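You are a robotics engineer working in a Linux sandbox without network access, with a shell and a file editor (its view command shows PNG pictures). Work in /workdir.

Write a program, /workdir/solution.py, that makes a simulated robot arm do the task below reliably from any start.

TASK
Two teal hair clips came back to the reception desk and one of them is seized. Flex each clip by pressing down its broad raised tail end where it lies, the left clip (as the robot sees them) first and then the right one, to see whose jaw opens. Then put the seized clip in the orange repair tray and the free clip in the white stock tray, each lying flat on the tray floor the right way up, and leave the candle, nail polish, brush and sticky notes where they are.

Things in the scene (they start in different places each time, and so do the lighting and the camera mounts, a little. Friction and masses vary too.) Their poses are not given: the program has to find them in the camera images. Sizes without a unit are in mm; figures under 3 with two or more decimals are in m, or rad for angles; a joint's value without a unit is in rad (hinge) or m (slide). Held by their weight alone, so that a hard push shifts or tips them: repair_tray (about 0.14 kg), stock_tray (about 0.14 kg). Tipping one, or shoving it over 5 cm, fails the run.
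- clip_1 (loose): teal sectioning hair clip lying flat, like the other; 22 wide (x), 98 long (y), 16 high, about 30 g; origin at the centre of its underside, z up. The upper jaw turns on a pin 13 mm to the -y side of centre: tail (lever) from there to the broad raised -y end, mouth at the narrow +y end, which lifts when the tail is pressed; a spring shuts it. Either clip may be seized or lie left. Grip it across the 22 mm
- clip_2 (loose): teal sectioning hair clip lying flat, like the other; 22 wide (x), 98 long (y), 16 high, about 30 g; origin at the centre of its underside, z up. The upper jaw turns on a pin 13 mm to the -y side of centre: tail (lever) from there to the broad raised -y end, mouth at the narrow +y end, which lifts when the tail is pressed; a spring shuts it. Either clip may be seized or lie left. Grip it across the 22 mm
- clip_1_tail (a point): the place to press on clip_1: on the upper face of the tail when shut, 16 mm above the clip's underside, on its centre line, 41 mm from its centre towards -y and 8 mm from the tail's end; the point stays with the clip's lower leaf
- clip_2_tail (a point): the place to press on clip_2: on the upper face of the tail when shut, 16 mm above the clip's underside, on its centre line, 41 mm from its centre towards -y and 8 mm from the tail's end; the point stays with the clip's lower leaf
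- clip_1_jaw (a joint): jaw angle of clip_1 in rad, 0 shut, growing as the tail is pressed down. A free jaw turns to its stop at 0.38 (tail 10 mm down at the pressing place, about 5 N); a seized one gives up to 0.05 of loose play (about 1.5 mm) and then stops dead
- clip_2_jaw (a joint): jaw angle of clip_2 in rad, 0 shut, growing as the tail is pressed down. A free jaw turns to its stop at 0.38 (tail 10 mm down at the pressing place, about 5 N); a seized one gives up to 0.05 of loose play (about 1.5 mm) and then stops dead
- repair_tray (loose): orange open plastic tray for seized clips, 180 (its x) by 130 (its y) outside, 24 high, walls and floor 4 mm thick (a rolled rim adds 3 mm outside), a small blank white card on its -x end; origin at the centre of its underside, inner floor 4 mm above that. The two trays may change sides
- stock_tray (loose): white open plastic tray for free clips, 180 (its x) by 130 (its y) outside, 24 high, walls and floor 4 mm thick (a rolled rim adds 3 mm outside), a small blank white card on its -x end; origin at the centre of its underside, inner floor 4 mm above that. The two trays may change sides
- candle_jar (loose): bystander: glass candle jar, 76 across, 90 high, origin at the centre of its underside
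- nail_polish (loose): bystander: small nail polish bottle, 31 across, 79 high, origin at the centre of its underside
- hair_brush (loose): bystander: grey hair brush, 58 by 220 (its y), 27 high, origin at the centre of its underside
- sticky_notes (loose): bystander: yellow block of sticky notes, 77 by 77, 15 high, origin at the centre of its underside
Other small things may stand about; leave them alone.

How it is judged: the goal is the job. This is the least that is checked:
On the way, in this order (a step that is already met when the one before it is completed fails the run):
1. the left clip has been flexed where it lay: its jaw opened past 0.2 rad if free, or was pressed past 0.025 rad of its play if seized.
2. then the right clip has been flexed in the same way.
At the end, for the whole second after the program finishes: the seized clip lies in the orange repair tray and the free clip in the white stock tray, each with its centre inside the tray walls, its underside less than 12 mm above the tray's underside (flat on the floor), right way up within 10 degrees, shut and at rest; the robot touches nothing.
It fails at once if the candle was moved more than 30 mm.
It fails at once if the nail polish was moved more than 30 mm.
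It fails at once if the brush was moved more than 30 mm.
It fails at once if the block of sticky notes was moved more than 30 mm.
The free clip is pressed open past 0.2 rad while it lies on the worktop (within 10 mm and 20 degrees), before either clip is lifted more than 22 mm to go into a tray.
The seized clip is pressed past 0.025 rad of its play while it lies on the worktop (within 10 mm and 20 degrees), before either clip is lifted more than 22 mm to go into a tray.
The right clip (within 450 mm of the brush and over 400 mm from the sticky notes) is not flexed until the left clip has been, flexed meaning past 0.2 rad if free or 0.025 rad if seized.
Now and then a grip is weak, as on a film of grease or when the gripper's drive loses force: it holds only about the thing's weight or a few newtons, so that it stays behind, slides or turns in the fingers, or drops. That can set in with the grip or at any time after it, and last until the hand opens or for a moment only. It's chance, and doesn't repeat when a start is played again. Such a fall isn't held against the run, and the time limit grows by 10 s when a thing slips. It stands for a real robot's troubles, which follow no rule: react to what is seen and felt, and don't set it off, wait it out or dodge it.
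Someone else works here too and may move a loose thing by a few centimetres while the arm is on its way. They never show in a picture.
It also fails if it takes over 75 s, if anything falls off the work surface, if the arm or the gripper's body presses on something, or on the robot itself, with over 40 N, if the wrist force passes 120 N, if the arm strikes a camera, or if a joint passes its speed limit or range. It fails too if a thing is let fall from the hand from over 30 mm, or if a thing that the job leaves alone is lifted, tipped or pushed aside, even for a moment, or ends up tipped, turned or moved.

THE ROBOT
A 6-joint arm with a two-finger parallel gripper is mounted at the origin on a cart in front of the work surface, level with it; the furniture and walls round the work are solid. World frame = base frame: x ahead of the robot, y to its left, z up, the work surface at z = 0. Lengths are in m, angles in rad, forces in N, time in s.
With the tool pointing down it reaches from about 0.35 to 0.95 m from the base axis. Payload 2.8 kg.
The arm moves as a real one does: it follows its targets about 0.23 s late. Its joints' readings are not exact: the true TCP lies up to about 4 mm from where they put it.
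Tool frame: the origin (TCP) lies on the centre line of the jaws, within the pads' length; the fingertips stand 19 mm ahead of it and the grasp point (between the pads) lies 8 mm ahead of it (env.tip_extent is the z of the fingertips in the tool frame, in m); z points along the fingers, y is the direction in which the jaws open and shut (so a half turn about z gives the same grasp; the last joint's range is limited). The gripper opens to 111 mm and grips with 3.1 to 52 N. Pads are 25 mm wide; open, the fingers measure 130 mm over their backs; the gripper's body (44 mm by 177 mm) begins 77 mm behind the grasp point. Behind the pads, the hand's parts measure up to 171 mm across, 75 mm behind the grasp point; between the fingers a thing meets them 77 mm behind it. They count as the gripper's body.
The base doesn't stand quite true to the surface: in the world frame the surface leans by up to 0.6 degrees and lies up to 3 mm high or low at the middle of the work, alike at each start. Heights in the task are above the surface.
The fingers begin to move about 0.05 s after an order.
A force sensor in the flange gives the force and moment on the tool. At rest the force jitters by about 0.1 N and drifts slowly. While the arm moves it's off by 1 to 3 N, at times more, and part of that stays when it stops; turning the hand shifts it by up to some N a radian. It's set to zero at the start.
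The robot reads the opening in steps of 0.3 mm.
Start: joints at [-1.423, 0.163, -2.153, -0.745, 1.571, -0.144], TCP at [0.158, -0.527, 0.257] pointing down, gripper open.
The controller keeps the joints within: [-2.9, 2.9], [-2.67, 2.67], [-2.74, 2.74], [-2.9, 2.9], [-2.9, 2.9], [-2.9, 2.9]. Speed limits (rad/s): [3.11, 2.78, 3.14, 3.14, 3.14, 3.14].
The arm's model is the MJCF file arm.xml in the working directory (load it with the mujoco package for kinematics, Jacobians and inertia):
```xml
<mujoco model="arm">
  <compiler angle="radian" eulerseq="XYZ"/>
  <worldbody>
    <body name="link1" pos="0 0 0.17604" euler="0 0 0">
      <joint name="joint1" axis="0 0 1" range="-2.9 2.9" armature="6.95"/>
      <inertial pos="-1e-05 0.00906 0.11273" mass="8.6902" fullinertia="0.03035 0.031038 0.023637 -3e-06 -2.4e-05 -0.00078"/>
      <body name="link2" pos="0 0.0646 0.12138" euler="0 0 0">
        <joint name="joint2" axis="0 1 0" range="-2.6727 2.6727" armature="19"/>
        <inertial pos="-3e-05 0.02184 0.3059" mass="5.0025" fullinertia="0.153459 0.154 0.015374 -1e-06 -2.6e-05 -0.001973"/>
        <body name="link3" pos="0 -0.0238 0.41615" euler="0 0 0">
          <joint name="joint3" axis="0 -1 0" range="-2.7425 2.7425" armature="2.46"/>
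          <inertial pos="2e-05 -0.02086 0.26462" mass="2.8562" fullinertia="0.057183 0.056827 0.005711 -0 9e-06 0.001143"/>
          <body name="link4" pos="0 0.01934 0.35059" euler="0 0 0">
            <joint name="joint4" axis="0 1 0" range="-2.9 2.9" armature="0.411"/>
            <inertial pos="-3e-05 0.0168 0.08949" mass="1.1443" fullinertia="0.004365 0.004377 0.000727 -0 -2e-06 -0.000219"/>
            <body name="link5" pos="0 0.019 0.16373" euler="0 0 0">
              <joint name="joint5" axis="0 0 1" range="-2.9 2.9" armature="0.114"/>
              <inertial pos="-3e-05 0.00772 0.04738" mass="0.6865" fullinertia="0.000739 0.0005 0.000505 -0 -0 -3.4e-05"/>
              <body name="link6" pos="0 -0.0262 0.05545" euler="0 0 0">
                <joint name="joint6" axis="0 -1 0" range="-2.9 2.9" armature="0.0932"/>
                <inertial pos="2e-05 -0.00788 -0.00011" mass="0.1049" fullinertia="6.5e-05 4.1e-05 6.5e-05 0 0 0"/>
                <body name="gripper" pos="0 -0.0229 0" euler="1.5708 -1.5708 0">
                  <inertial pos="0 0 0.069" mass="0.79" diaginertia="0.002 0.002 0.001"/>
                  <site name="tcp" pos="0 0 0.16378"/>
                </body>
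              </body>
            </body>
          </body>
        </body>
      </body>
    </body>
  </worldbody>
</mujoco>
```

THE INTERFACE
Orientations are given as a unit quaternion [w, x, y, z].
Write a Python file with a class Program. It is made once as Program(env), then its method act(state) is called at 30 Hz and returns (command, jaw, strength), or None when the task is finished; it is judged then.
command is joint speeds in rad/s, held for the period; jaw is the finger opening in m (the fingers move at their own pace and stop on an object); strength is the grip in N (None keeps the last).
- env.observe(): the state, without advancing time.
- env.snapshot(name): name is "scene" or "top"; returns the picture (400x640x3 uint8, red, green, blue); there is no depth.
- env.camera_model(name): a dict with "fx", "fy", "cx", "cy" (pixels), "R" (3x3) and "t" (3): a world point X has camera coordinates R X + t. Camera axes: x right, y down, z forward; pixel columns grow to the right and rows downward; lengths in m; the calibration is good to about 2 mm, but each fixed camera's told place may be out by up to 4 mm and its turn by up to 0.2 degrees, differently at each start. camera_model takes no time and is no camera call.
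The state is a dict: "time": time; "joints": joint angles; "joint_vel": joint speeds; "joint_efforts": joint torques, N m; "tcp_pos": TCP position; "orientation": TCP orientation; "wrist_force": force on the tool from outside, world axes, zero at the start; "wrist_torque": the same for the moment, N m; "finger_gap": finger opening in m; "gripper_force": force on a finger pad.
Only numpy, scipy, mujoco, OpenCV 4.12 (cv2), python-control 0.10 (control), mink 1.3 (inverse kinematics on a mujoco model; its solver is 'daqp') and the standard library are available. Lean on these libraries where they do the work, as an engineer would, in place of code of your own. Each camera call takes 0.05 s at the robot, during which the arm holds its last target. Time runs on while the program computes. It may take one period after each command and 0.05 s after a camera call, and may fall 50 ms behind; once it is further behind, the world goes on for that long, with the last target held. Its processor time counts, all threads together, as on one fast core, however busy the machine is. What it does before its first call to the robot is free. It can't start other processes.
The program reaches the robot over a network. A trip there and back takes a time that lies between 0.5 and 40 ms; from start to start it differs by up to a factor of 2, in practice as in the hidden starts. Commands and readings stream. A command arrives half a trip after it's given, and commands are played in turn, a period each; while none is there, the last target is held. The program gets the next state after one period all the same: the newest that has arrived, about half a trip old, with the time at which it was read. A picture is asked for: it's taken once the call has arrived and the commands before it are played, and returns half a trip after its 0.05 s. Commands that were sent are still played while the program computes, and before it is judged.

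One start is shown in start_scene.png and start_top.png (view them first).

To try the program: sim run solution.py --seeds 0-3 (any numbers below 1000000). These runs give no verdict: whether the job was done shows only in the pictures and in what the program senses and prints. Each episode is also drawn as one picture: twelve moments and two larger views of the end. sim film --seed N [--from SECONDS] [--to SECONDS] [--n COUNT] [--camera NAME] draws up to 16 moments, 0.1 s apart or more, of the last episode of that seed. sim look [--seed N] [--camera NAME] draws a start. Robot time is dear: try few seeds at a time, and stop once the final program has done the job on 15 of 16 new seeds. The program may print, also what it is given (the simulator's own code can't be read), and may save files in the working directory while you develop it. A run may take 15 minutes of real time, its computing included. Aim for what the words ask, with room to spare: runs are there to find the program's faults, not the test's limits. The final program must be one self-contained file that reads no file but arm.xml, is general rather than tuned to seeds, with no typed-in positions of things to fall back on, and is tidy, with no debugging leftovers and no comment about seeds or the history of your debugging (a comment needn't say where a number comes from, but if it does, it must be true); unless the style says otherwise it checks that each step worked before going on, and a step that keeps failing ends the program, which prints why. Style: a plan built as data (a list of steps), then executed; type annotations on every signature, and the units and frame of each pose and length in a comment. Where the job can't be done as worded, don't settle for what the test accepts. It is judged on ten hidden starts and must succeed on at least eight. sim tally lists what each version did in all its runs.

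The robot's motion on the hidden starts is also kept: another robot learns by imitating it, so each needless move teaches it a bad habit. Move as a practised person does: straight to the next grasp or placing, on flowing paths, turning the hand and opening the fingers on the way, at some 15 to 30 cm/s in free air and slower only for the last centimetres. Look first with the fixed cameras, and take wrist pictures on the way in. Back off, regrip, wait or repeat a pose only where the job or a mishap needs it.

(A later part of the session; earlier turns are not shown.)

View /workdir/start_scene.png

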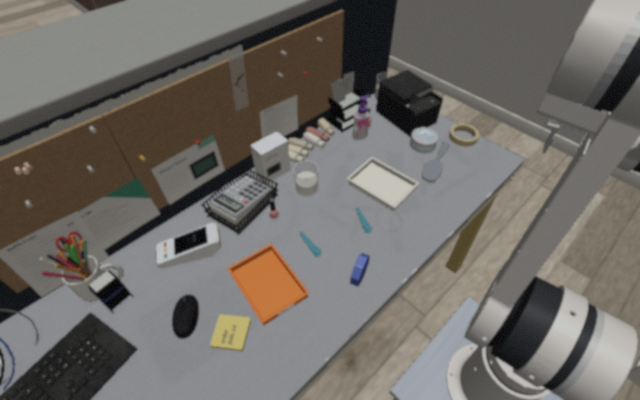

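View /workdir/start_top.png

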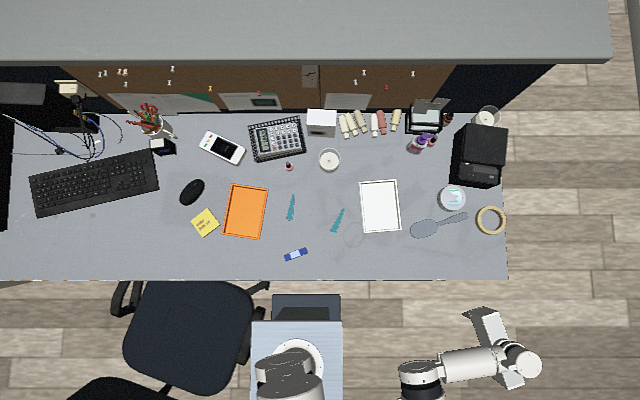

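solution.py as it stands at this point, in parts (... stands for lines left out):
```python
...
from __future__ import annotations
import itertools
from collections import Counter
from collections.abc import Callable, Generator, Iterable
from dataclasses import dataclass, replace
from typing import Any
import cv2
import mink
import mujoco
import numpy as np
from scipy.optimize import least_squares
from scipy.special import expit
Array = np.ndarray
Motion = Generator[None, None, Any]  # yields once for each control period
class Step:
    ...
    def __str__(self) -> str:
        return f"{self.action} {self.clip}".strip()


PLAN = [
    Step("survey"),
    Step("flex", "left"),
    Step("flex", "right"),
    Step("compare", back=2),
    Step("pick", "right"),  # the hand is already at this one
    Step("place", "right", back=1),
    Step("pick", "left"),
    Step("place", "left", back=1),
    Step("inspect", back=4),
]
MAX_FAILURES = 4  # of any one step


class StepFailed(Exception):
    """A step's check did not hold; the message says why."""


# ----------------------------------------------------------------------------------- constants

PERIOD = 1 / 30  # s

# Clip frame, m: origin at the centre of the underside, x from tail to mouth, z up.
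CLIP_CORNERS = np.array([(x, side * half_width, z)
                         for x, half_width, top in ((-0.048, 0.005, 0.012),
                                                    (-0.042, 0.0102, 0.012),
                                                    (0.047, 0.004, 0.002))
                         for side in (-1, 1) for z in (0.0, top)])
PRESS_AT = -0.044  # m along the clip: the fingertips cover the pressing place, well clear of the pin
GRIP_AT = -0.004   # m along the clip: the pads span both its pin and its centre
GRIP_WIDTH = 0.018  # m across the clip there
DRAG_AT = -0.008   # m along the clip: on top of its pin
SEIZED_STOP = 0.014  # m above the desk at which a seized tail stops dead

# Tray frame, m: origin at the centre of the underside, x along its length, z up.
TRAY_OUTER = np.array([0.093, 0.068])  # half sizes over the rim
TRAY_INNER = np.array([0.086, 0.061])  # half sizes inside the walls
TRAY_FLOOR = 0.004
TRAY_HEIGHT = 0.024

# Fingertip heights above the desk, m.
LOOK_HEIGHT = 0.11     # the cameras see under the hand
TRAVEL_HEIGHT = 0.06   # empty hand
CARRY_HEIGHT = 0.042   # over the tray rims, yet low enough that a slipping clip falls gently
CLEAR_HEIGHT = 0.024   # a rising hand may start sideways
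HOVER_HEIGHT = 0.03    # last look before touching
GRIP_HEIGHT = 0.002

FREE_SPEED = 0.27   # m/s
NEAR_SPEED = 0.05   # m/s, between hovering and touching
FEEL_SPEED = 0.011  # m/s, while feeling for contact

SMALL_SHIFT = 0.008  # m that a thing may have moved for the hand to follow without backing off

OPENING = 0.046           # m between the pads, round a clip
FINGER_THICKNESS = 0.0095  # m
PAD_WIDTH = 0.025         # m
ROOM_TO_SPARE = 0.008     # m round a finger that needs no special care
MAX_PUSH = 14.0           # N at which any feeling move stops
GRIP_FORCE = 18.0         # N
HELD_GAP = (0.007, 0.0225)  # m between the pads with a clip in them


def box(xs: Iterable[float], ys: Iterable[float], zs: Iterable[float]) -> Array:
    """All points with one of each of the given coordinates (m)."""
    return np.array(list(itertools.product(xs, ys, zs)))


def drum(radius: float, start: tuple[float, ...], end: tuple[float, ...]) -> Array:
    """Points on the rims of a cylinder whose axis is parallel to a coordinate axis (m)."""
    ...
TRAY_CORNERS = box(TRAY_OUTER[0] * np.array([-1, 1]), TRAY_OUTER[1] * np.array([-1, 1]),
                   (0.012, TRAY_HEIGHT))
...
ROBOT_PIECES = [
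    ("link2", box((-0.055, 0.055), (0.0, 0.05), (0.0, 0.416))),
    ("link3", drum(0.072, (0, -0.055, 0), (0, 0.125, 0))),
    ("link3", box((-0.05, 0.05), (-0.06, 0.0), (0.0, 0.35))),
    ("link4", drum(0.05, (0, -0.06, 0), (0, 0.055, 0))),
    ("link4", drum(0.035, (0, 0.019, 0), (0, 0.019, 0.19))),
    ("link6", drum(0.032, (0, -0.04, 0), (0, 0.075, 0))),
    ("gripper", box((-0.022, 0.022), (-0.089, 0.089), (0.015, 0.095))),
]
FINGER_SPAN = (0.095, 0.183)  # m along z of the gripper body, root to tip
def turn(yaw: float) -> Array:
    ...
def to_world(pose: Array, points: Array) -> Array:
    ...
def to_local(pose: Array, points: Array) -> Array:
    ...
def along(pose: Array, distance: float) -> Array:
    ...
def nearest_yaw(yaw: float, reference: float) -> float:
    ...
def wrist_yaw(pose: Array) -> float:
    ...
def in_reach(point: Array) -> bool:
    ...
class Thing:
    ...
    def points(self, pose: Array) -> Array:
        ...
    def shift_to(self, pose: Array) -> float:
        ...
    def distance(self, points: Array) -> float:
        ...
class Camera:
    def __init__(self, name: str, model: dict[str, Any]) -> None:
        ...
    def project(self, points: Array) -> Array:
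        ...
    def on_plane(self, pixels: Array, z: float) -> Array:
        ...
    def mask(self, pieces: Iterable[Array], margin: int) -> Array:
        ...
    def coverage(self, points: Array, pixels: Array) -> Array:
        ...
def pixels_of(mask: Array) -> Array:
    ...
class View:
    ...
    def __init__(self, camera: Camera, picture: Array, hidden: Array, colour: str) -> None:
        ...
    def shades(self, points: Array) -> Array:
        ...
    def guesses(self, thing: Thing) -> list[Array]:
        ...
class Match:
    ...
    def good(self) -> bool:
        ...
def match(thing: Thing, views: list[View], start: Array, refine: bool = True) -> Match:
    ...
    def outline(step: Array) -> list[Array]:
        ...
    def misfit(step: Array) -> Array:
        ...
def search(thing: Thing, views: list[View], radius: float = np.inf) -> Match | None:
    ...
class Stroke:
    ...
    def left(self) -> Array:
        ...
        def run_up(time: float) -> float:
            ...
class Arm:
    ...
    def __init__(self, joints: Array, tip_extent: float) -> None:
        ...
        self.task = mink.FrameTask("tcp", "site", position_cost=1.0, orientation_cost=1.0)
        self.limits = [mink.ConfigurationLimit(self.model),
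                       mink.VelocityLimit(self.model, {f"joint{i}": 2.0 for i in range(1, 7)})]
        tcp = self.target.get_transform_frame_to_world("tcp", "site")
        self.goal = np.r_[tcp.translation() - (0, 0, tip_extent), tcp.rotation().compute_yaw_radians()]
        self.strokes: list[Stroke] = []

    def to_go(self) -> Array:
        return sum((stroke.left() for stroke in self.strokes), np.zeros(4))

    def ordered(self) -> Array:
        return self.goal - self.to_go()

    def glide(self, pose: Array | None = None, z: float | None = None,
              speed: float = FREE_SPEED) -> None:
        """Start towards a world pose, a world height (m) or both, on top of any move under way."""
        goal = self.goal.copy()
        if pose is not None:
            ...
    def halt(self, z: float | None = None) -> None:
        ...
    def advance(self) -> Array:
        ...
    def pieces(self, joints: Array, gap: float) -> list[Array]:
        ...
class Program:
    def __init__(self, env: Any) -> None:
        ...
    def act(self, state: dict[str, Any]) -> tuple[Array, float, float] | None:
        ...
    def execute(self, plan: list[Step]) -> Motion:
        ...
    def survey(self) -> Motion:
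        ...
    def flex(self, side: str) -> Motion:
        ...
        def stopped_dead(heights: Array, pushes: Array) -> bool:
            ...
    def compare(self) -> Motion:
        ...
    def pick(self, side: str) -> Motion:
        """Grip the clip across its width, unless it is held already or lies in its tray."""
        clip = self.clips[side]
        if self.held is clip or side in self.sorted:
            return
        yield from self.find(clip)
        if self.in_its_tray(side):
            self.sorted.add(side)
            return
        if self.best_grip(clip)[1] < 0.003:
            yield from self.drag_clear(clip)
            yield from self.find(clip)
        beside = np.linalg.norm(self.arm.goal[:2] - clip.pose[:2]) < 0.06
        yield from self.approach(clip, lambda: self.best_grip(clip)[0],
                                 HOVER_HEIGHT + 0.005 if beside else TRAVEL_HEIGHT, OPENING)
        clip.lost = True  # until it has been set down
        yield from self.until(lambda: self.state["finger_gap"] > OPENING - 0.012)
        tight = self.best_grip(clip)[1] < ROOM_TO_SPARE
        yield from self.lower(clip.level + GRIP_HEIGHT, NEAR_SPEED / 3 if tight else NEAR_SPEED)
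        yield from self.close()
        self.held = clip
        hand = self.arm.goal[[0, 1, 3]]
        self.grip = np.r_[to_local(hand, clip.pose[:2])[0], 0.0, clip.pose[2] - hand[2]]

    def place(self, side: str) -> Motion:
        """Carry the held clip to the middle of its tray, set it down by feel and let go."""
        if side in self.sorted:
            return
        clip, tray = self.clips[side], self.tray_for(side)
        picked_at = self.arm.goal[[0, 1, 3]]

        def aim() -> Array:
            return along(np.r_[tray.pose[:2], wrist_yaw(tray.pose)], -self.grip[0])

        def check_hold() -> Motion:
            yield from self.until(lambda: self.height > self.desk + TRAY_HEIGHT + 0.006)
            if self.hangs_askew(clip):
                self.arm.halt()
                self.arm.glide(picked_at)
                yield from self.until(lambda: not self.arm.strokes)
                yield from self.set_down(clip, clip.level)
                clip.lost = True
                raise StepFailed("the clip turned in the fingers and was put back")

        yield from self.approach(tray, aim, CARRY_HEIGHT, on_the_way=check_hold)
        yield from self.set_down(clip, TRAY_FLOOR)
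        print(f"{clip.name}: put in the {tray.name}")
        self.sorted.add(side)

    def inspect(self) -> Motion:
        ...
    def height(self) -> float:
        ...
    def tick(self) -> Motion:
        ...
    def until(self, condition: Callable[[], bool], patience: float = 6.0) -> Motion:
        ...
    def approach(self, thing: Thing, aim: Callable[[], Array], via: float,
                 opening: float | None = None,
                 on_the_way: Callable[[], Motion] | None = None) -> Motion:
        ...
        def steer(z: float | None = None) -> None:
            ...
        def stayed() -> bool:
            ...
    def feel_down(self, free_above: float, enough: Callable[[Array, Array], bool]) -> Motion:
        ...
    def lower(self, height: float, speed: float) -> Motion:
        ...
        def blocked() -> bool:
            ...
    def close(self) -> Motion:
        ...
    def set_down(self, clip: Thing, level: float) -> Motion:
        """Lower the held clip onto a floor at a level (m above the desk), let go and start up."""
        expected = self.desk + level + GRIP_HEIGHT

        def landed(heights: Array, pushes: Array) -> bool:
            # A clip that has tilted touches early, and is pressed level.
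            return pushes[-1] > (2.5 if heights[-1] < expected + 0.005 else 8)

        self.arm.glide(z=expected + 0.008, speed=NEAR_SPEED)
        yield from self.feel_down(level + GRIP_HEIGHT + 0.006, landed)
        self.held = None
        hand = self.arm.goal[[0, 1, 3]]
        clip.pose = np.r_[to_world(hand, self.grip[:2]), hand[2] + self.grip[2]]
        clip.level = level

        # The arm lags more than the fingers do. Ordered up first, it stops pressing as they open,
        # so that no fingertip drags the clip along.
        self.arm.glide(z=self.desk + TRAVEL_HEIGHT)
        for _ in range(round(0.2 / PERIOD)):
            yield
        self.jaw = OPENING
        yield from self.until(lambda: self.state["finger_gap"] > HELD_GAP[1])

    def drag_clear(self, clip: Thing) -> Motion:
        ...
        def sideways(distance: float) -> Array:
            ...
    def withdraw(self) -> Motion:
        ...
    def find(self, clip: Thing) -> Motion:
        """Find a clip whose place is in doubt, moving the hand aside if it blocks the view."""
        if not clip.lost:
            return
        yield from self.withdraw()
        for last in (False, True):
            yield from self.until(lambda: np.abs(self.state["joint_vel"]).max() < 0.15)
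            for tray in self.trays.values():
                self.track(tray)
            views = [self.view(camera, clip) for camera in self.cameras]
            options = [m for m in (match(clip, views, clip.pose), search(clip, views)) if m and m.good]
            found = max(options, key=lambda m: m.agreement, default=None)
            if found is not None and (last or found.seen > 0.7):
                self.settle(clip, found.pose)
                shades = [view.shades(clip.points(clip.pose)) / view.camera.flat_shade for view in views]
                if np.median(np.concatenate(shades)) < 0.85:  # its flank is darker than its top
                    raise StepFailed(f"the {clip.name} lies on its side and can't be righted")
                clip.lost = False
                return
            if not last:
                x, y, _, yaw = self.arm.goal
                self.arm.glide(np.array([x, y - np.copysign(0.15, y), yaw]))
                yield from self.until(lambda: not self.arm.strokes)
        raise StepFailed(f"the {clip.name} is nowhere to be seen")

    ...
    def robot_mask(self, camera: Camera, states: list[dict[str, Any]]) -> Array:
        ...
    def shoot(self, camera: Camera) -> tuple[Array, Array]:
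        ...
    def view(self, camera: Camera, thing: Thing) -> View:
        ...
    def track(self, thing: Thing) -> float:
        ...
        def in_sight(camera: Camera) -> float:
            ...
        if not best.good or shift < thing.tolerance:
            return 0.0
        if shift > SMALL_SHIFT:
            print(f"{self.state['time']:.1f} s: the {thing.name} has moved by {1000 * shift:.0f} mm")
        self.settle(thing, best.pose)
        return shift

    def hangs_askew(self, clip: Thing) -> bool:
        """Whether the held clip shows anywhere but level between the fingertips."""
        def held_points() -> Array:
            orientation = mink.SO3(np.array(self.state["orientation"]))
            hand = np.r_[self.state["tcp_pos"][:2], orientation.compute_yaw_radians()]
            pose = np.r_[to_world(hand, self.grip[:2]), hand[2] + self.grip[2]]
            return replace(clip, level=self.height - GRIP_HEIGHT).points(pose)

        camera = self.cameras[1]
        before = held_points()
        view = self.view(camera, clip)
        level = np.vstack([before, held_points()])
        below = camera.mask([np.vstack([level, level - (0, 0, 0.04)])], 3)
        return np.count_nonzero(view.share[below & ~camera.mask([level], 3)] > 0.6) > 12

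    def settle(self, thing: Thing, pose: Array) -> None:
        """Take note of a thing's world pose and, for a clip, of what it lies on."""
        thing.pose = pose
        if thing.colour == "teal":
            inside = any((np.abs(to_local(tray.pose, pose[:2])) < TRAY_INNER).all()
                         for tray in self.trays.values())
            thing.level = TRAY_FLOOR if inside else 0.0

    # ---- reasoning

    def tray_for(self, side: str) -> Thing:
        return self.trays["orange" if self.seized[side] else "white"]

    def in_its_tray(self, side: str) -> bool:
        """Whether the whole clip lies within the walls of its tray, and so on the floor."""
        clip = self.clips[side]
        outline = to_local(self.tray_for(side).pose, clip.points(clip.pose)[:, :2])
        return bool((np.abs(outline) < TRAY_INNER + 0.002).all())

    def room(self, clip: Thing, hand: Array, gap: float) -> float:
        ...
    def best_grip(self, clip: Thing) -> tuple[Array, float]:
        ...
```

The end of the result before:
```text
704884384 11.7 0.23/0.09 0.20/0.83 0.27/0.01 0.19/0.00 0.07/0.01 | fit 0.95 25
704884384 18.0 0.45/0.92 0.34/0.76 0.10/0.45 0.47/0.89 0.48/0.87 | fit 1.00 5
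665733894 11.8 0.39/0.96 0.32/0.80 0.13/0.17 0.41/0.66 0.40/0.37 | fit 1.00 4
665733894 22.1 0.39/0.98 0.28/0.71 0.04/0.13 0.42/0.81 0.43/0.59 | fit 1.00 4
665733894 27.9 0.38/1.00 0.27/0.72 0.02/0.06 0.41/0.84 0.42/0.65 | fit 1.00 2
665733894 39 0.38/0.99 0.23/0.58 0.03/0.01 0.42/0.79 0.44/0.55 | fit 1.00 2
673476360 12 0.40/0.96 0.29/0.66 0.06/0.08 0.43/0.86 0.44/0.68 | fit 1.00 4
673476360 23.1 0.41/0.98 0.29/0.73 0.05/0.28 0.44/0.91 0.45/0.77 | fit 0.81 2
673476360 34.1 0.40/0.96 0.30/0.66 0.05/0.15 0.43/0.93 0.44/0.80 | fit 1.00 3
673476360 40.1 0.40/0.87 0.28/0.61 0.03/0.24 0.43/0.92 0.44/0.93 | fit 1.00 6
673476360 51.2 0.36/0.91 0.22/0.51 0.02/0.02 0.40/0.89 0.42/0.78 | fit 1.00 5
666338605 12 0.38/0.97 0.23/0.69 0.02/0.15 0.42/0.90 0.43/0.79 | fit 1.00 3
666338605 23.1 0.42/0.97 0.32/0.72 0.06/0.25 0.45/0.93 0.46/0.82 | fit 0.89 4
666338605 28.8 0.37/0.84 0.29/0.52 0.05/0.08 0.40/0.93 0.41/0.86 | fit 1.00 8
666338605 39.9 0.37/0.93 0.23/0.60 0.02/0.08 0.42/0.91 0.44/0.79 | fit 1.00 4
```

```bash
cd /workdir; python - <<'E'
s=open('solution.py').read()
a=s.index('    def hangs_askew');b=s.index('    def settle')
s=s[:a]+'''    def hangs_askew(self, clip: Thing) -> bool:
        """Whether the held clip shows well away from where it would if it were level in the hand."""
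        before = self.state["tcp_pos"]
        view = self.view(self.cameras[1], clip)
        x, y, z = (before + self.state["tcp_pos"]) / 2
        yaw = mink.SO3(np.array(self.state["orientation"])).compute_yaw_radians()
        level = replace(clip, pose=self.held_pose(np.array([x, y, yaw])),
                        level=z - self.arm.tip_extent - GRIP_HEIGHT)
        if match(level, [view], level.pose, refine=False).seen < 0.12:
            return False
        found = match(level, [view], level.pose)
        return found.agreement < 0.5 or level.shift_to(found.pose) > 0.015

'''+s[b:]
def rep(a,b):
    global s
    assert s.count(a)==1,a
    s=s.replace(a,b)
rep('''        hand = self.arm.goal[[0, 1, 3]]
        clip.pose = np.r_[to_world(hand, self.grip[:2]), hand[2] + self.grip[2]]
''','''        clip.pose = self.held_pose(self.arm.goal_pose)
''')
rep('''        hand = self.arm.goal[[0, 1, 3]]
''','''        hand = self.arm.goal_pose
''')
rep('picked_at = self.arm.goal[[0, 1, 3]]','picked_at = self.arm.goal_pose')
rep('''    def to_go(self) -> Array:
''','''    @property
    def goal_pose(self) -> Array:
        """The goal's world x, y (m) and yaw (rad)."""
        return self.goal[[0, 1, 3]]

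    def to_go(self) -> Array:
        """What the moves under way have yet to add: world x, y, z (m) and yaw (rad)."""
''')
rep('''    def ordered(self) -> Array:
''','''    def ordered(self) -> Array:
        """Where the fingertips are told to be now: world x, y, z (m) and yaw (rad)."""
''')
rep('''    def in_its_tray(''','''    def held_pose(self, hand: Array) -> Array:
        """The world pose of the held clip for a world pose of the hand."""
        return np.r_[to_world(hand, self.grip[:2]), hand[2] + self.grip[2]]

    def in_its_tray(''')
rep('''                x, y, _, yaw = self.arm.goal
''','''                x, y, yaw = self.arm.goal_pose
''')
a=s.index('PRESS_AT = ');b=s.index('# Tray frame')
s=s[:a]+'''PRESS_AT = -0.044    # m along the clip: the fingertips cover the pressing place, clear of the pin
GRIP_AT = -0.004     # m along the clip: the pads span both its pin and its centre
DRAG_AT = -0.008     # m along the clip: the fingertips cover its pin
GRIP_WIDTH = 0.018   # m across the clip where it is gripped
SEIZED_STOP = 0.014  # m above the desk at which a seized tail stops dead

'''+s[b:]
a=s.index('SMALL_SHIFT = ');b=s.index('def box(')
s=s[:a]+'''SMALL_SHIFT = 0.008    # m that a thing may have moved for the hand to follow without backing off
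ROOM_TO_SPARE = 0.008  # m round a finger that calls for no special care
MAX_PUSH = 14.0        # N at which any feeling move stops

OPENING = 0.046             # m between the pads, round a clip
HELD_GAP = (0.007, 0.0225)  # m between the pads with a clip in them
FINGER_THICKNESS = 0.0095   # m
PAD_WIDTH = 0.025           # m
GRIP_FORCE = 18.0           # N


'''+s[b:]
open('solution.py','w').write(s)
E
cat solution.py devtail.py turntail.py > turn.py; sim run turn.py --seeds 21,22 | grep -v drawn; sed -n 1,135p solution.py; awk 'length>105' solution.py; python -m pyflakes solution.py
```

```text
seed 21: ran (29.62 s, 0.36 s of it while the program computed)
  peaks (forces smoothed over 0.04 s; joint_speed as a share of its limit): {'wrist_N': 18.97, 'joint_speed': 0.54}
  printed:
    log 695815799
    left clip: its tail sank 0.7 mm under load and stopped at z = 11.6 mm
    right clip: its tail sank 5.5 mm under load and stopped at z = 6.0 mm
    The left clip is seized.
       [9.6 settle right clip d=[ 3.3 -1.4] dyaw=-1.3]
       [11.2 gap 21.1 F 3.1 h 3.0]
       [11.8 askew True h 36]
    14.2 s: 'place right' failed: the clip turned in the fingers and was put back
       [15.3 settle right clip d=[-0.2  2.6] dyaw=-0.4]
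       [17.4 gap 16.4 F 18.2 h 3.4]
       [18.0 askew False h 37]
    right clip: put in the white tray
       [23.6 gap 17.2 F 18.0 h 3.1]
       [24.3 askew False h 38]
    left clip: put in the orange tray
       [28.0 settle left clip d=[4.6 4.5] dyaw=-1.6]
       [28.2 settle right clip d=[0.4 2.4] dyaw=0.3]
    Done: both clips lie in their trays.
seed 22: ran (23.42 s, 0.35 s of it while the program computed)
  peaks (forces smoothed over 0.04 s; joint_speed as a share of its limit): {'wrist_N': 17.98, 'joint_speed': 0.24}
  printed:
    log 1175877
       [3.4 settle left clip d=[ 2.2 -1.7] dyaw=-1.1]
    left clip: its tail sank 6.3 mm under load and stopped at z = 3.8 mm
       [7.5 settle right clip d=[ 1.5 -2.2] dyaw=-0.9]
    right clip: its tail sank 0.4 mm under load and stopped at z = 12.3 mm
    The right clip is seized.
       [11.2 gap 21.1 F 3.1 h 3.0]
       [11.9 askew False h 38]
    right clip: put in the orange tray
       [17.3 gap 17.2 F 17.9 h 3.1]
       [18.0 askew False h 38]
    left clip: put in the white tray
       [21.8 settle left clip d=[-1.  3.] dyaw=0.4]
       [22.1 settle right clip d=[-0.3  1.8] dyaw=0.6]
    Done: both clips lie in their trays.
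2 run
"""Flex two hair clips, then put the seized one in the orange tray and the free one in the white.

The fixed cameras find clips and trays by fitting their outlines to the pictures, leaving out
what the arm hides. A clip is judged by feel: how far its tail sinks before it stops dead.

Units are m, rad, N and s. Everything is in the world frame unless a comment says otherwise.
A pose is (x, y, yaw) of a thing's centre; the hand always points down, and its height is that
of the fingertips.
"""
from __future__ import annotations

import itertools
from collections import Counter
from collections.abc import Callable, Generator, Iterable
from dataclasses import dataclass, replace
from typing import Any

import cv2
import mink
import mujoco
import numpy as np
from scipy.optimize import least_squares
from scipy.special import expit

Array = np.ndarray
Motion = Generator[None, None, Any]  # yields once for each control period


# ------------------------------------------------------------------------------------ the plan

@dataclass(frozen=True)
class Step:
    action: str     # the method of Program that carries it out
    clip: str = ""  # "left" or "right", as the clips first lay
    back: int = 0   # how many steps to go back if it fails

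    def __str__(self) -> str:
        return f"{self.action} {self.clip}".strip()


PLAN = [
    Step("survey"),
    Step("flex", "left"),
    Step("flex", "right"),
    Step("compare", back=2),
    Step("pick", "right"),  # the hand is already at this one
    Step("place", "right", back=1),
    Step("pick", "left"),
    Step("place", "left", back=1),
    Step("inspect", back=4),
]
MAX_FAILURES = 4  # of any one step


class StepFailed(Exception):
    """A step's check did not hold; the message says why."""


# ----------------------------------------------------------------------------------- constants

PERIOD = 1 / 30  # s

# Clip frame, m: origin at the centre of the underside, x from tail to mouth, z up.
CLIP_CORNERS = np.array([(x, side * half_width, z)
                         for x, half_width, top in ((-0.048, 0.005, 0.012),
                                                    (-0.042, 0.0102, 0.012),
                                                    (0.047, 0.004, 0.002))
                         for side in (-1, 1) for z in (0.0, top)])
PRESS_AT = -0.044    # m along the clip: the fingertips cover the pressing place, clear of the pin
GRIP_AT = -0.004     # m along the clip: the pads span both its pin and its centre
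DRAG_AT = -0.008     # m along the clip: the fingertips cover its pin
GRIP_WIDTH = 0.018   # m across the clip where it is gripped
SEIZED_STOP = 0.014  # m above the desk at which a seized tail stops dead

# Tray frame, m: origin at the centre of the underside, x along its length, z up.
TRAY_OUTER = np.array([0.093, 0.068])  # half sizes over the rim
TRAY_INNER = np.array([0.086, 0.061])  # half sizes inside the walls
TRAY_FLOOR = 0.004
TRAY_HEIGHT = 0.024

# Fingertip heights above the desk, m.
LOOK_HEIGHT = 0.11     # the cameras see under the hand
TRAVEL_HEIGHT = 0.06   # empty hand
CARRY_HEIGHT = 0.042   # over the tray rims, yet low enough that a slipping clip falls gently
CLEAR_HEIGHT = 0.024   # a rising hand may start sideways
HOVER_HEIGHT = 0.03    # last look before touching
GRIP_HEIGHT = 0.002

FREE_SPEED = 0.27   # m/s
NEAR_SPEED = 0.05   # m/s, between hovering and touching
FEEL_SPEED = 0.011  # m/s, while feeling for contact

SMALL_SHIFT = 0.008    # m that a thing may have moved for the hand to follow without backing off
ROOM_TO_SPARE = 0.008  # m round a finger that calls for no special care
MAX_PUSH = 14.0        # N at which any feeling move stops

OPENING = 0.046             # m between the pads, round a clip
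HELD_GAP = (0.007, 0.0225)  # m between the pads with a clip in them
FINGER_THICKNESS = 0.0095   # m
PAD_WIDTH = 0.025           # m
GRIP_FORCE = 18.0           # N


def box(xs: Iterable[float], ys: Iterable[float], zs: Iterable[float]) -> Array:
    """All points with one of each of the given coordinates (m)."""
    return np.array(list(itertools.product(xs, ys, zs)))


def drum(radius: float, start: tuple[float, ...], end: tuple[float, ...]) -> Array:
    """Points on the rims of a cylinder whose axis is parallel to a coordinate axis (m)."""
    across = np.eye(3)[np.equal(start, end)]
    angles = np.linspace(0, 2 * np.pi, 12, endpoint=False)
    rim = radius * np.c_[np.cos(angles), np.sin(angles)] @ across
    return np.vstack([rim + start, rim + end])


TRAY_CORNERS = box(TRAY_OUTER[0] * np.array([-1, 1]), TRAY_OUTER[1] * np.array([-1, 1]),
                   (0.012, TRAY_HEIGHT))

# Convex pieces that cover the robot, m, each in the frame of the named body of arm.xml.
ROBOT_PIECES = [
    ("link2", box((-0.055, 0.055), (0.0, 0.05), (0.0, 0.416))),
    ("link3", drum(0.072, (0, -0.055, 0), (0, 0.125, 0))),
    ("link3", box((-0.05, 0.05), (-0.06, 0.0), (0.0, 0.35))),
    ("link4", drum(0.05, (0, -0.06, 0), (0, 0.055, 0))),
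    ("link4", drum(0.035, (0, 0.019, 0), (0, 0.019, 0.19))),
    ("link6", drum(0.032, (0, -0.04, 0), (0, 0.075, 0))),
    ("gripper", box((-0.022, 0.022), (-0.089, 0.089), (0.015, 0.095))),
]
FINGER_SPAN = (0.095, 0.183)  # m along z of the gripper body, root to tip


def turn(yaw: float) -> Array:
    """The 2x2 matrix of a turn by yaw (rad)."""
    return np.array([[np.cos(yaw), -np.sin(yaw)], [np.sin(yaw), np.cos(yaw)]])
```

```bash
cd /workdir; sim run solution.py --seeds 100-107
```

```text
seed 100: ran (23.31 s, 0.17 s of it while the program computed)
  peaks (forces smoothed over 0.04 s; joint_speed as a share of its limit): {'wrist_N': 17.82, 'joint_speed': 0.3}
  printed:
    left clip: its tail sank 0.5 mm under load and stopped at z = 11.5 mm
    right clip: its tail sank 6.2 mm under load and stopped at z = 5.0 mm
    The left clip is seized.
    right clip: put in the white tray
    left clip: put in the orange tray
    Done: both clips lie in their trays.
seed 101: ran (24.1 s, 0.23 s of it while the program computed)
  peaks (forces smoothed over 0.04 s; joint_speed as a share of its limit): {'wrist_N': 18.04, 'joint_speed': 0.23}
  printed:
    left clip: its tail sank 0.6 mm under load and stopped at z = 11.6 mm
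    right clip: its tail sank 5.7 mm under load and stopped at z = 5.7 mm
    The left clip is seized.
    right clip: put in the white tray
    left clip: put in the orange tray
    Done: both clips lie in their trays.
seed 102: ran (24.52 s, 0.29 s of it while the program computed)
  peaks (forces smoothed over 0.04 s; joint_speed as a share of its limit): {'wrist_N': 17.42, 'joint_speed': 0.23}; upsets: ['clip_1 was moved 26 mm at 2.5 s']
  printed:
    3.1 s: the left clip has moved by 25 mm
    left clip: its tail sank 6.2 mm under load and stopped at z = 4.6 mm
    right clip: its tail sank 0.7 mm under load and stopped at z = 12.4 mm
    The right clip is seized.
    right clip: put in the orange tray
    left clip: put in the white tray
    Done: both clips lie in their trays.
seed 103: ran (23.4 s, 0.25 s of it while the program computed)
  peaks (forces smoothed over 0.04 s; joint_speed as a share of its limit): {'wrist_N': 18.21, 'joint_speed': 0.23}; upsets: ['clip_1 was moved 18 mm at 2.2 s']
  printed:
    3.5 s: the right clip has moved by 18 mm
    left clip: its tail sank 0.4 mm under load and stopped at z = 11.8 mm
    right clip: its tail sank 5.9 mm under load and stopped at z = 5.8 mm
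    The left clip is seized.
    right clip: put in the white tray
    left clip: put in the orange tray
    Done: both clips lie in their trays.
seed 104: ran (23.12 s, 0.22 s of it while the program computed)
  peaks (forces smoothed over 0.04 s; joint_speed as a share of its limit): {'wrist_N': 18.94, 'joint_speed': 0.29}
  printed:
    left clip: its tail sank 0.5 mm under load and stopped at z = 11.7 mm
    right clip: its tail sank 6.6 mm under load and stopped at z = 4.5 mm
    The left clip is seized.
    right clip: put in the white tray
    left clip: put in the orange tray
    Done: both clips lie in their trays.
seed 105: ran (24.33 s, 0.27 s of it while the program computed)
  peaks (forces smoothed over 0.04 s; joint_speed as a share of its limit): {'wrist_N': 17.68, 'joint_speed': 0.21}; upsets: ['clip_1 was moved 29 mm at 2.7 s']
  printed:
    3.2 s: the left clip has moved by 30 mm
    left clip: its tail sank 5.7 mm under load and stopped at z = 4.8 mm
    right clip: its tail sank 0.5 mm under load and stopped at z = 12.5 mm
    The right clip is seized.
    right clip: put in the orange tray
    left clip: put in the white tray
    Done: both clips lie in their trays.
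seed 106: ran (24.3 s, 0.32 s of it while the program computed)
  peaks (forces smoothed over 0.04 s; joint_speed as a share of its limit): {'wrist_N': 17.38, 'joint_speed': 0.25}
  printed:
    left clip: its tail sank 6.5 mm under load and stopped at z = 3.9 mm
    right clip: its tail sank 0.5 mm under load and stopped at z = 12.2 mm
    The right clip is seized.
    right clip: put in the orange tray
    left clip: put in the white tray
    Done: both clips lie in their trays.
seed 107: ran (23.86 s, 0.25 s of it while the program computed)
  peaks (forces smoothed over 0.04 s; joint_speed as a share of its limit): {'wrist_N': 16.43, 'joint_speed': 0.2}
  printed:
    left clip: its tail sank 0.5 mm under load and stopped at z = 11.5 mm
    right clip: its tail sank 6.8 mm under load and stopped at z = 4.4 mm
    The left clip is seized.
    right clip: put in the white tray
    left clip: put in the orange tray
    Done: both clips lie in their trays.
seed 100 drawn, picture: /workdir/pics/film_54_100.png
seed 101 drawn, picture: /workdir/pics/film_54_101.png
seed 102 drawn, picture: /workdir/pics/film_54_102.png
seed 103 drawn, picture: /workdir/pics/film_54_103.png
seed 104 drawn, picture: /workdir/pics/film_54_104.png
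seed 105 drawn, picture: /workdir/pics/film_54_105.png
seed 106 drawn, picture: /workdir/pics/film_54_106.png
seed 107 drawn, picture: /workdir/pics/film_54_107.png
8 run
```

```bash
cd /workdir; sim run solution.py --seeds 108-115 | grep -v "drawn"; cat > ends.py <<'E'
import glob,cv2,numpy as np
ims=[]
for s in range(100,116):
    im=cv2.imread(sorted(glob.glob(f'pics/film_*_{s}.png'))[-1])[830:990,140:460];im=cv2.resize(im,None,fx=1.5,fy=1.5,interpolation=cv2.INTER_CUBIC);cv2.putText(im,str(s),(5,230),0,.7,(0,0,255),2);ims.append(im)
cv2.imwrite('E.png',np.vstack([np.hstack(ims[i:i+4]) for i in range(0,16,4)]))
E
python ends.py
```

View /workdir/E.png

```text
seed 108: ran (23.99 s, 0.28 s of it while the program computed)
  peaks (forces smoothed over 0.04 s; joint_speed as a share of its limit): {'wrist_N': 17.88, 'joint_speed': 0.21}; upsets: ['clip_1 was moved 27 mm at 2.3 s']
  printed:
    3.0 s: the left clip has moved by 26 mm
    left clip: its tail sank 7.2 mm under load and stopped at z = 3.1 mm
    right clip: its tail sank 0.6 mm under load and stopped at z = 12.0 mm
    The right clip is seized.
    right clip: put in the orange tray
    left clip: put in the white tray
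    Done: both clips lie in their trays.
seed 109: ran (23.48 s, 0.19 s of it while the program computed)
  peaks (forces smoothed over 0.04 s; joint_speed as a share of its limit): {'wrist_N': 17.83, 'joint_speed': 0.31}
  printed:
    left clip: its tail sank 0.6 mm under load and stopped at z = 11.3 mm
    right clip: its tail sank 6.1 mm under load and stopped at z = 5.0 mm
    The left clip is seized.
    right clip: put in the white tray
    left clip: put in the orange tray
    Done: both clips lie in their trays.
seed 110: ran (23.52 s, 0.31 s of it while the program computed)
  peaks (forces smoothed over 0.04 s; joint_speed as a share of its limit): {'wrist_N': 21.25, 'joint_speed': 0.32}
  printed:
    left clip: its tail sank 7.7 mm under load and stopped at z = 3.1 mm
    right clip: its tail sank 0.4 mm under load and stopped at z = 11.8 mm
    The right clip is seized.
    right clip: put in the orange tray
    left clip: put in the white tray
    Done: both clips lie in their trays.
seed 111: ran (23.52 s, 0.25 s of it while the program computed)
  peaks (forces smoothed over 0.04 s; joint_speed as a share of its limit): {'wrist_N': 17.68, 'joint_speed': 0.21}
  printed:
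    left clip: its tail sank 7.1 mm under load and stopped at z = 3.7 mm
    right clip: its tail sank 0.5 mm under load and stopped at z = 12.2 mm
    The right clip is seized.
    right clip: put in the orange tray
    left clip: put in the white tray
    Done: both clips lie in their trays.
seed 112: ran (24.16 s, 0.23 s of it while the program computed)
  peaks (forces smoothed over 0.04 s; joint_speed as a share of its limit): {'wrist_N': 19.5, 'joint_speed': 0.28}
  printed:
    left clip: its tail sank 6.0 mm under load and stopped at z = 4.1 mm
    right clip: its tail sank 0.7 mm under load and stopped at z = 12.3 mm
    The right clip is seized.
    right clip: put in the orange tray
    left clip: put in the white tray
    Done: both clips lie in their trays.
seed 113: ran (23.43 s, 0.23 s of it while the program computed)
  peaks (forces smoothed over 0.04 s; joint_speed as a share of its limit): {'wrist_N': 20.15, 'joint_speed': 0.23}
  printed:
    left clip: its tail sank 6.1 mm under load and stopped at z = 4.6 mm
    right clip: its tail sank 0.5 mm under load and stopped at z = 12.1 mm
    The right clip is seized.
    right clip: put in the orange tray
    left clip: put in the white tray
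    Done: both clips lie in their trays.
seed 114: ran (23.67 s, 0.24 s of it while the program computed)
  peaks (forces smoothed over 0.04 s; joint_speed as a share of its limit): {'wrist_N': 16.51, 'joint_speed': 0.25}
  printed:
    left clip: its tail sank 0.6 mm under load and stopped at z = 11.7 mm
    right clip: its tail sank 6.5 mm under load and stopped at z = 4.3 mm
    The left clip is seized.
    right clip: put in the white tray
    left clip: put in the orange tray
    Done: both clips lie in their trays.
seed 115: ran (24.02 s, 0.23 s of it while the program computed)
  peaks (forces smoothed over 0.04 s; joint_speed as a share of its limit): {'wrist_N': 16.54, 'joint_speed': 0.35}
  printed:
    left clip: its tail sank 0.5 mm under load and stopped at z = 11.4 mm
    right clip: its tail sank 5.9 mm under load and stopped at z = 5.3 mm
    The left clip is seized.
    right clip: put in the white tray
    left clip: put in the orange tray
    Done: both clips lie in their trays.
8 run
```

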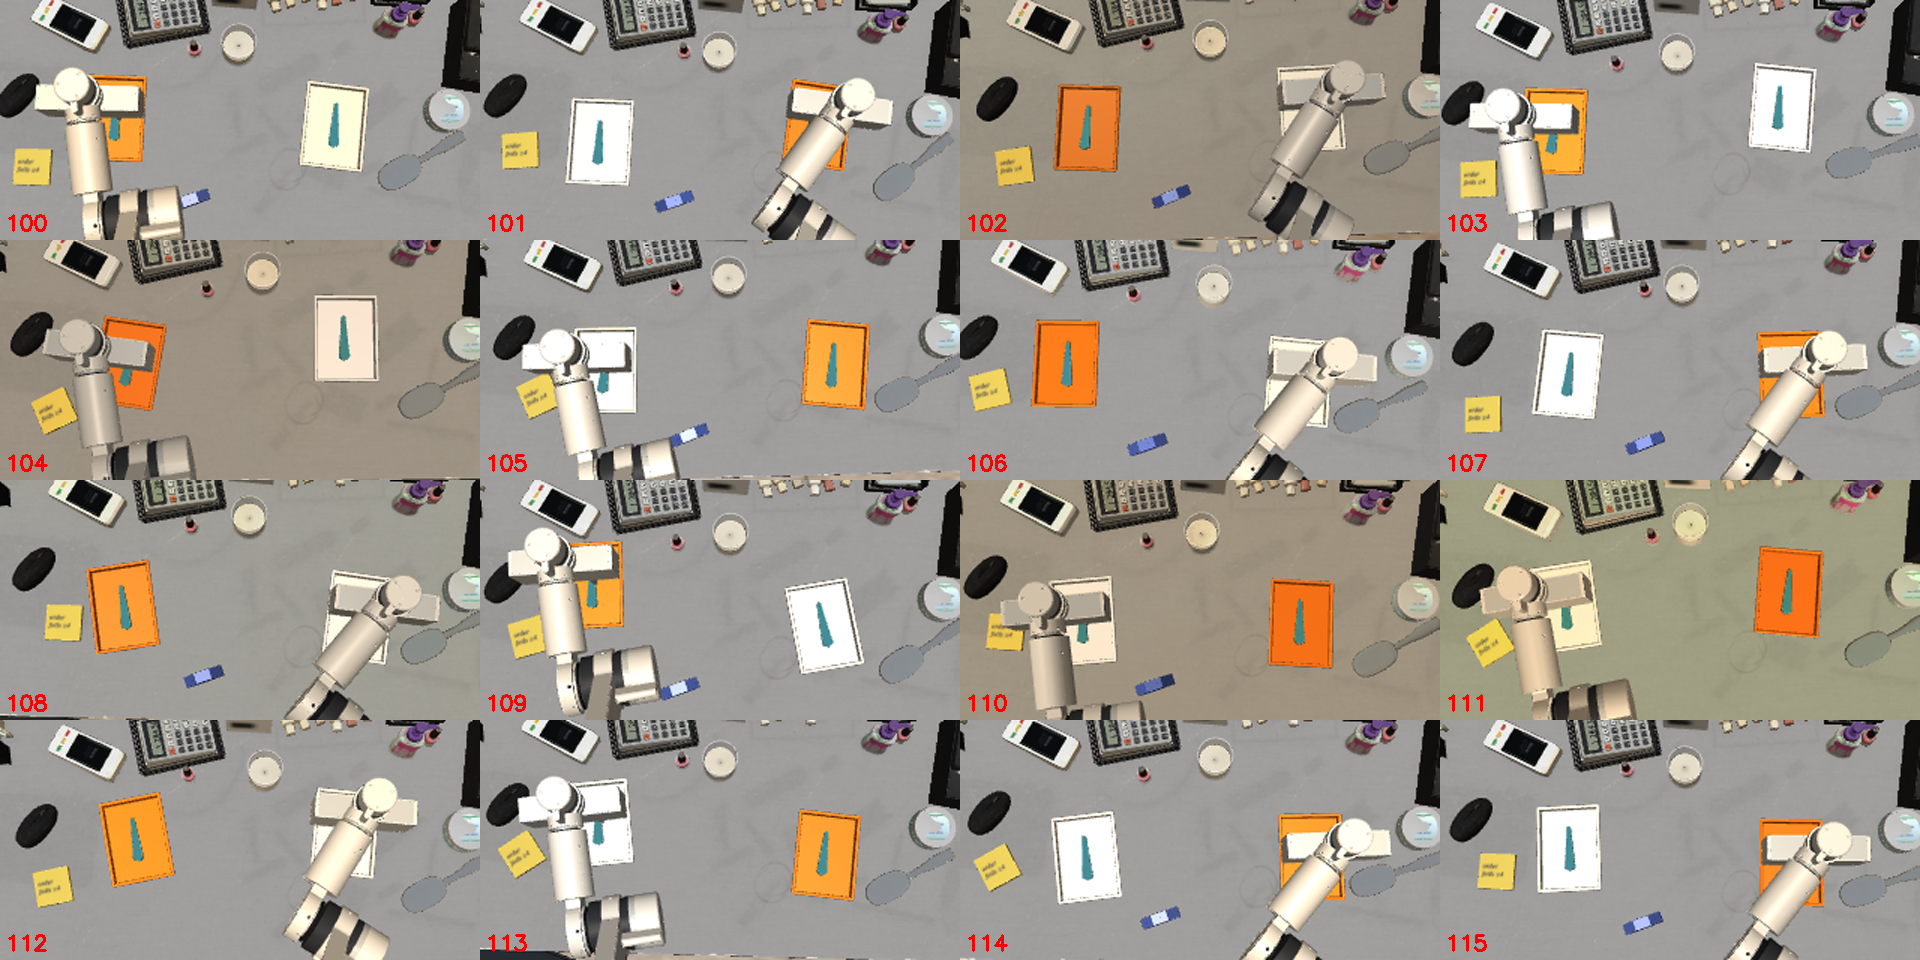

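```bash
cd /workdir; sim film --seed 101 --from 8 --to 10.2 --n 12 --camera scene; python - <<'E'
import glob,cv2,numpy as np,pickle,solution as S
ims=[]
for s in (101,102,106,107,108,112,114,115):
    im=cv2.imread(sorted(glob.glob(f'pics/film_*_{s}.png'))[-1])[790:950,860:1100];im=cv2.resize(im,None,fx=2,fy=2,interpolation=cv2.INTER_CUBIC);cv2.putText(im,str(s),(5,300),0,.7,(0,0,255),2);ims.append(im)
cv2.imwrite('E.png',np.vstack([np.hstack(ims[i:i+4]) for i in (0,4)]))
d=pickle.load(open('exp/r309690879.pkl','rb'))
class E:
    tip_extent=.019;pics=d['pics'][:2]
    observe=lambda s:s.pics[-1][2]
    camera_model=lambda s,n:d['cams'][n]
    snapshot=lambda s,n:[p for p in s.pics if p[0]==n][-1][1]
e=E();P=S.Program(e);list(P.survey());e.pics=d['pics'][-2:];P.state=e.observe();P.arm.goal[2]=.2
P.clips['right'].pose=P.trays['orange'].pose.copy();c=P.clips['left'];c.lost=True
try:
    for _ in P.find(c):P.arm.strokes=[]
    print('accepted as flat')
except S.StepFailed as w:print(w)
E
sim tally
```

View /workdir/E.png

```text
picture: /workdir/pics/part_1_101.png
the left clip lies on its side and can't be righted
version 1, grab.py: 12 runs, on seeds 0-11; peak wrist force 0 N, highest fall 0 mm, largest shift of a thing to be left alone 0 mm
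version 2, exp1.py: 1 runs, on seeds 1; peak wrist force 37 N, highest fall 0 mm, largest shift of a thing to be left alone 0 mm
version 3, dev.py: 4 runs, on seeds 0-3; peak wrist force 20 N, highest fall 0 mm, largest shift of a thing to be left alone 0 mm
version 4, dev.py: 8 runs, on seeds 4-11; peak wrist force 21 N, highest fall 0 mm, largest shift of a thing to be left alone 0 mm
version 5, dev.py: 4 runs, on seeds 5,9,12-13; peak wrist force 20 N, highest fall 0 mm, largest shift of a thing to be left alone 0 mm
version 6, dev.py: 4 runs, on seeds 5,9,14-15; peak wrist force 18 N, highest fall 0 mm, largest shift of a thing to be left alone 0 mm
version 7, drop.py: 4 runs, on seeds 16-19; peak wrist force 70 N, highest fall 23 mm, largest shift of a thing to be left alone 0 mm
version 8, drop.py: 3 runs, on seeds 16-17,20; peak wrist force 32 N, highest fall 22 mm, largest shift of a thing to be left alone 0 mm
version 9, drop.py: 3 runs, on seeds 16-17,20; peak wrist force 18 N, highest fall 24 mm, largest shift of a thing to be left alone 0 mm
version 10, turn.py: 1 runs, on seeds 21; peak wrist force 17 N, highest fall 0 mm, largest shift of a thing to be left alone 0 mm
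version 11, turn.py: 2 runs, on seeds 21-22; peak wrist force 19 N, highest fall 0 mm, largest shift of a thing to be left alone 0 mm
version 12, solution.py as it stands: 16 runs, on seeds 100-115; peak wrist force 21 N, highest fall 0 mm, largest shift of a thing to be left alone 0 mm
```

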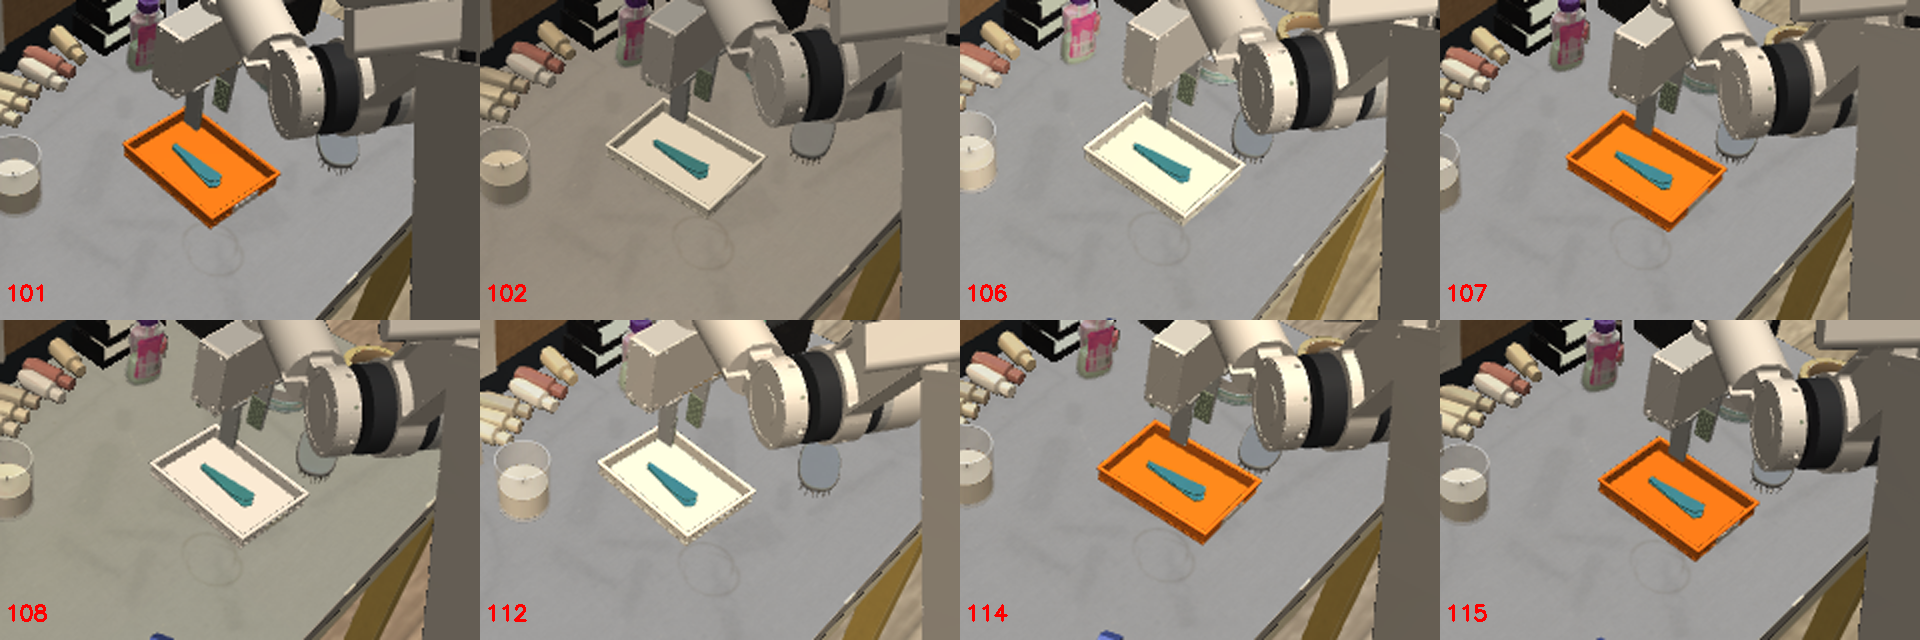

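```bash
cd /workdir; python - <<'E'
import cv2,numpy as np
im=cv2.imread('pics/part_1_101.png');h,w=im.shape[0]//3,im.shape[1]//4
t=[cv2.resize(im[r*h+85:r*h+150,c*w+130:c*w+210],None,fx=5,fy=5,interpolation=cv2.INTER_CUBIC) for r in range(3) for c in range(4)]
cv2.imwrite('E.png',np.vstack([np.hstack(t[i:i+4]) for i in(0,4,8)]))
E
mkdir -p scratch; for f in *.py; do [ $f != solution.py ] && mv $f scratch/; done; mv data exp scratch/; grep -n -i "seed\|debug" solution.py; wc -l solution.py
```

View /workdir/E.png

```text
895 solution.py
```

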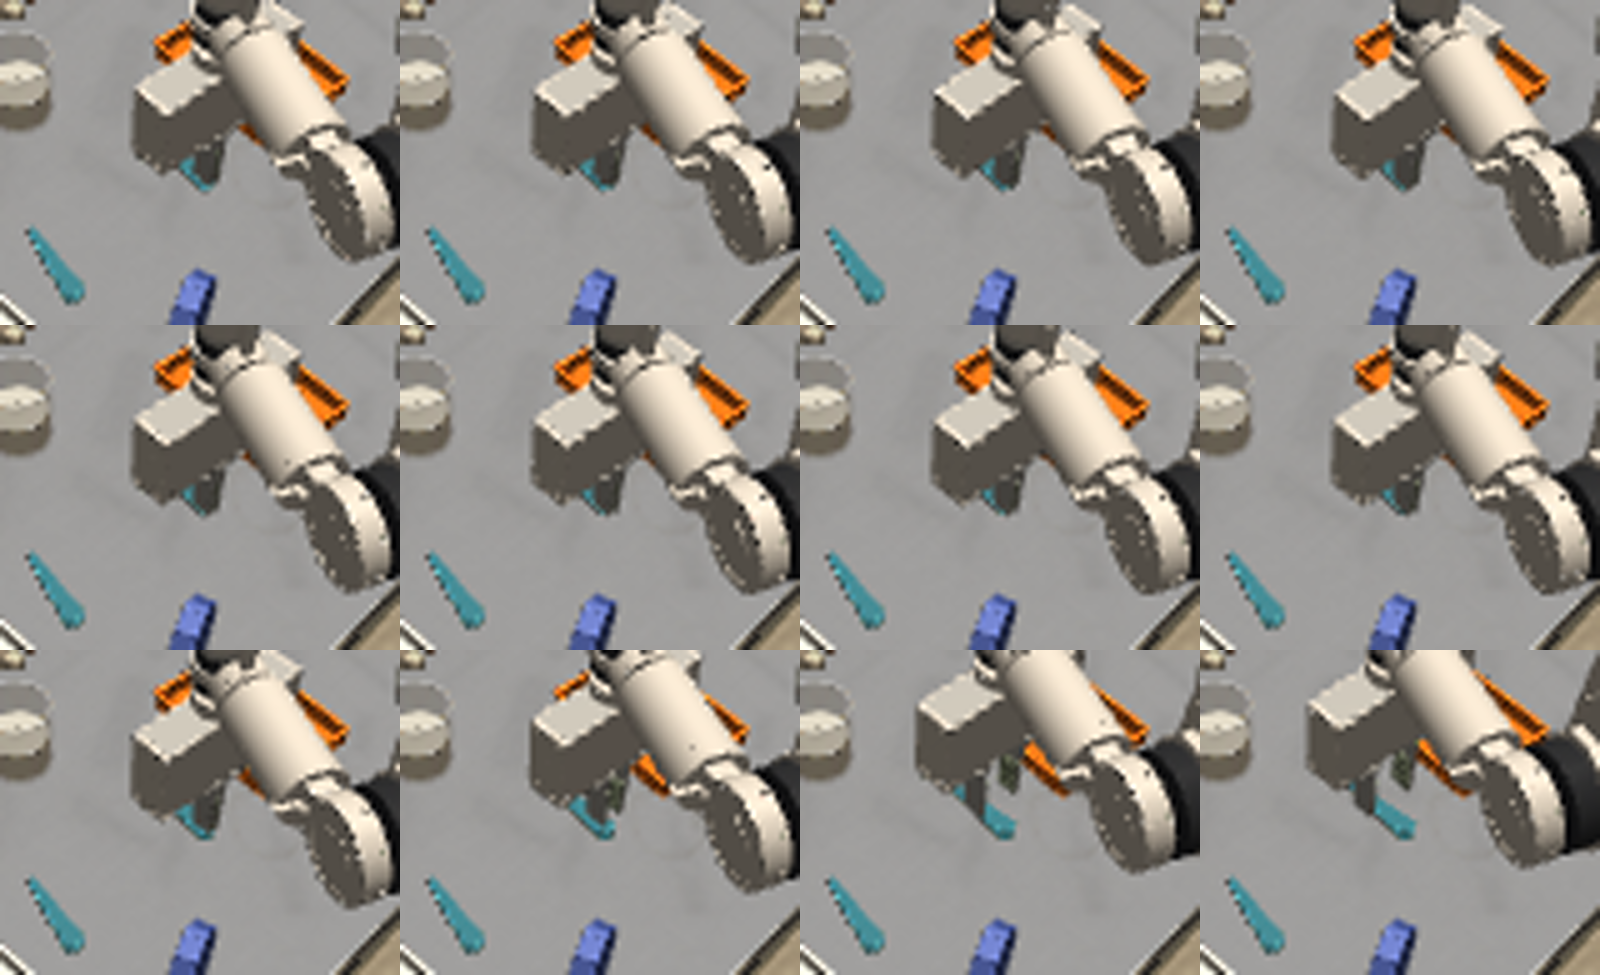

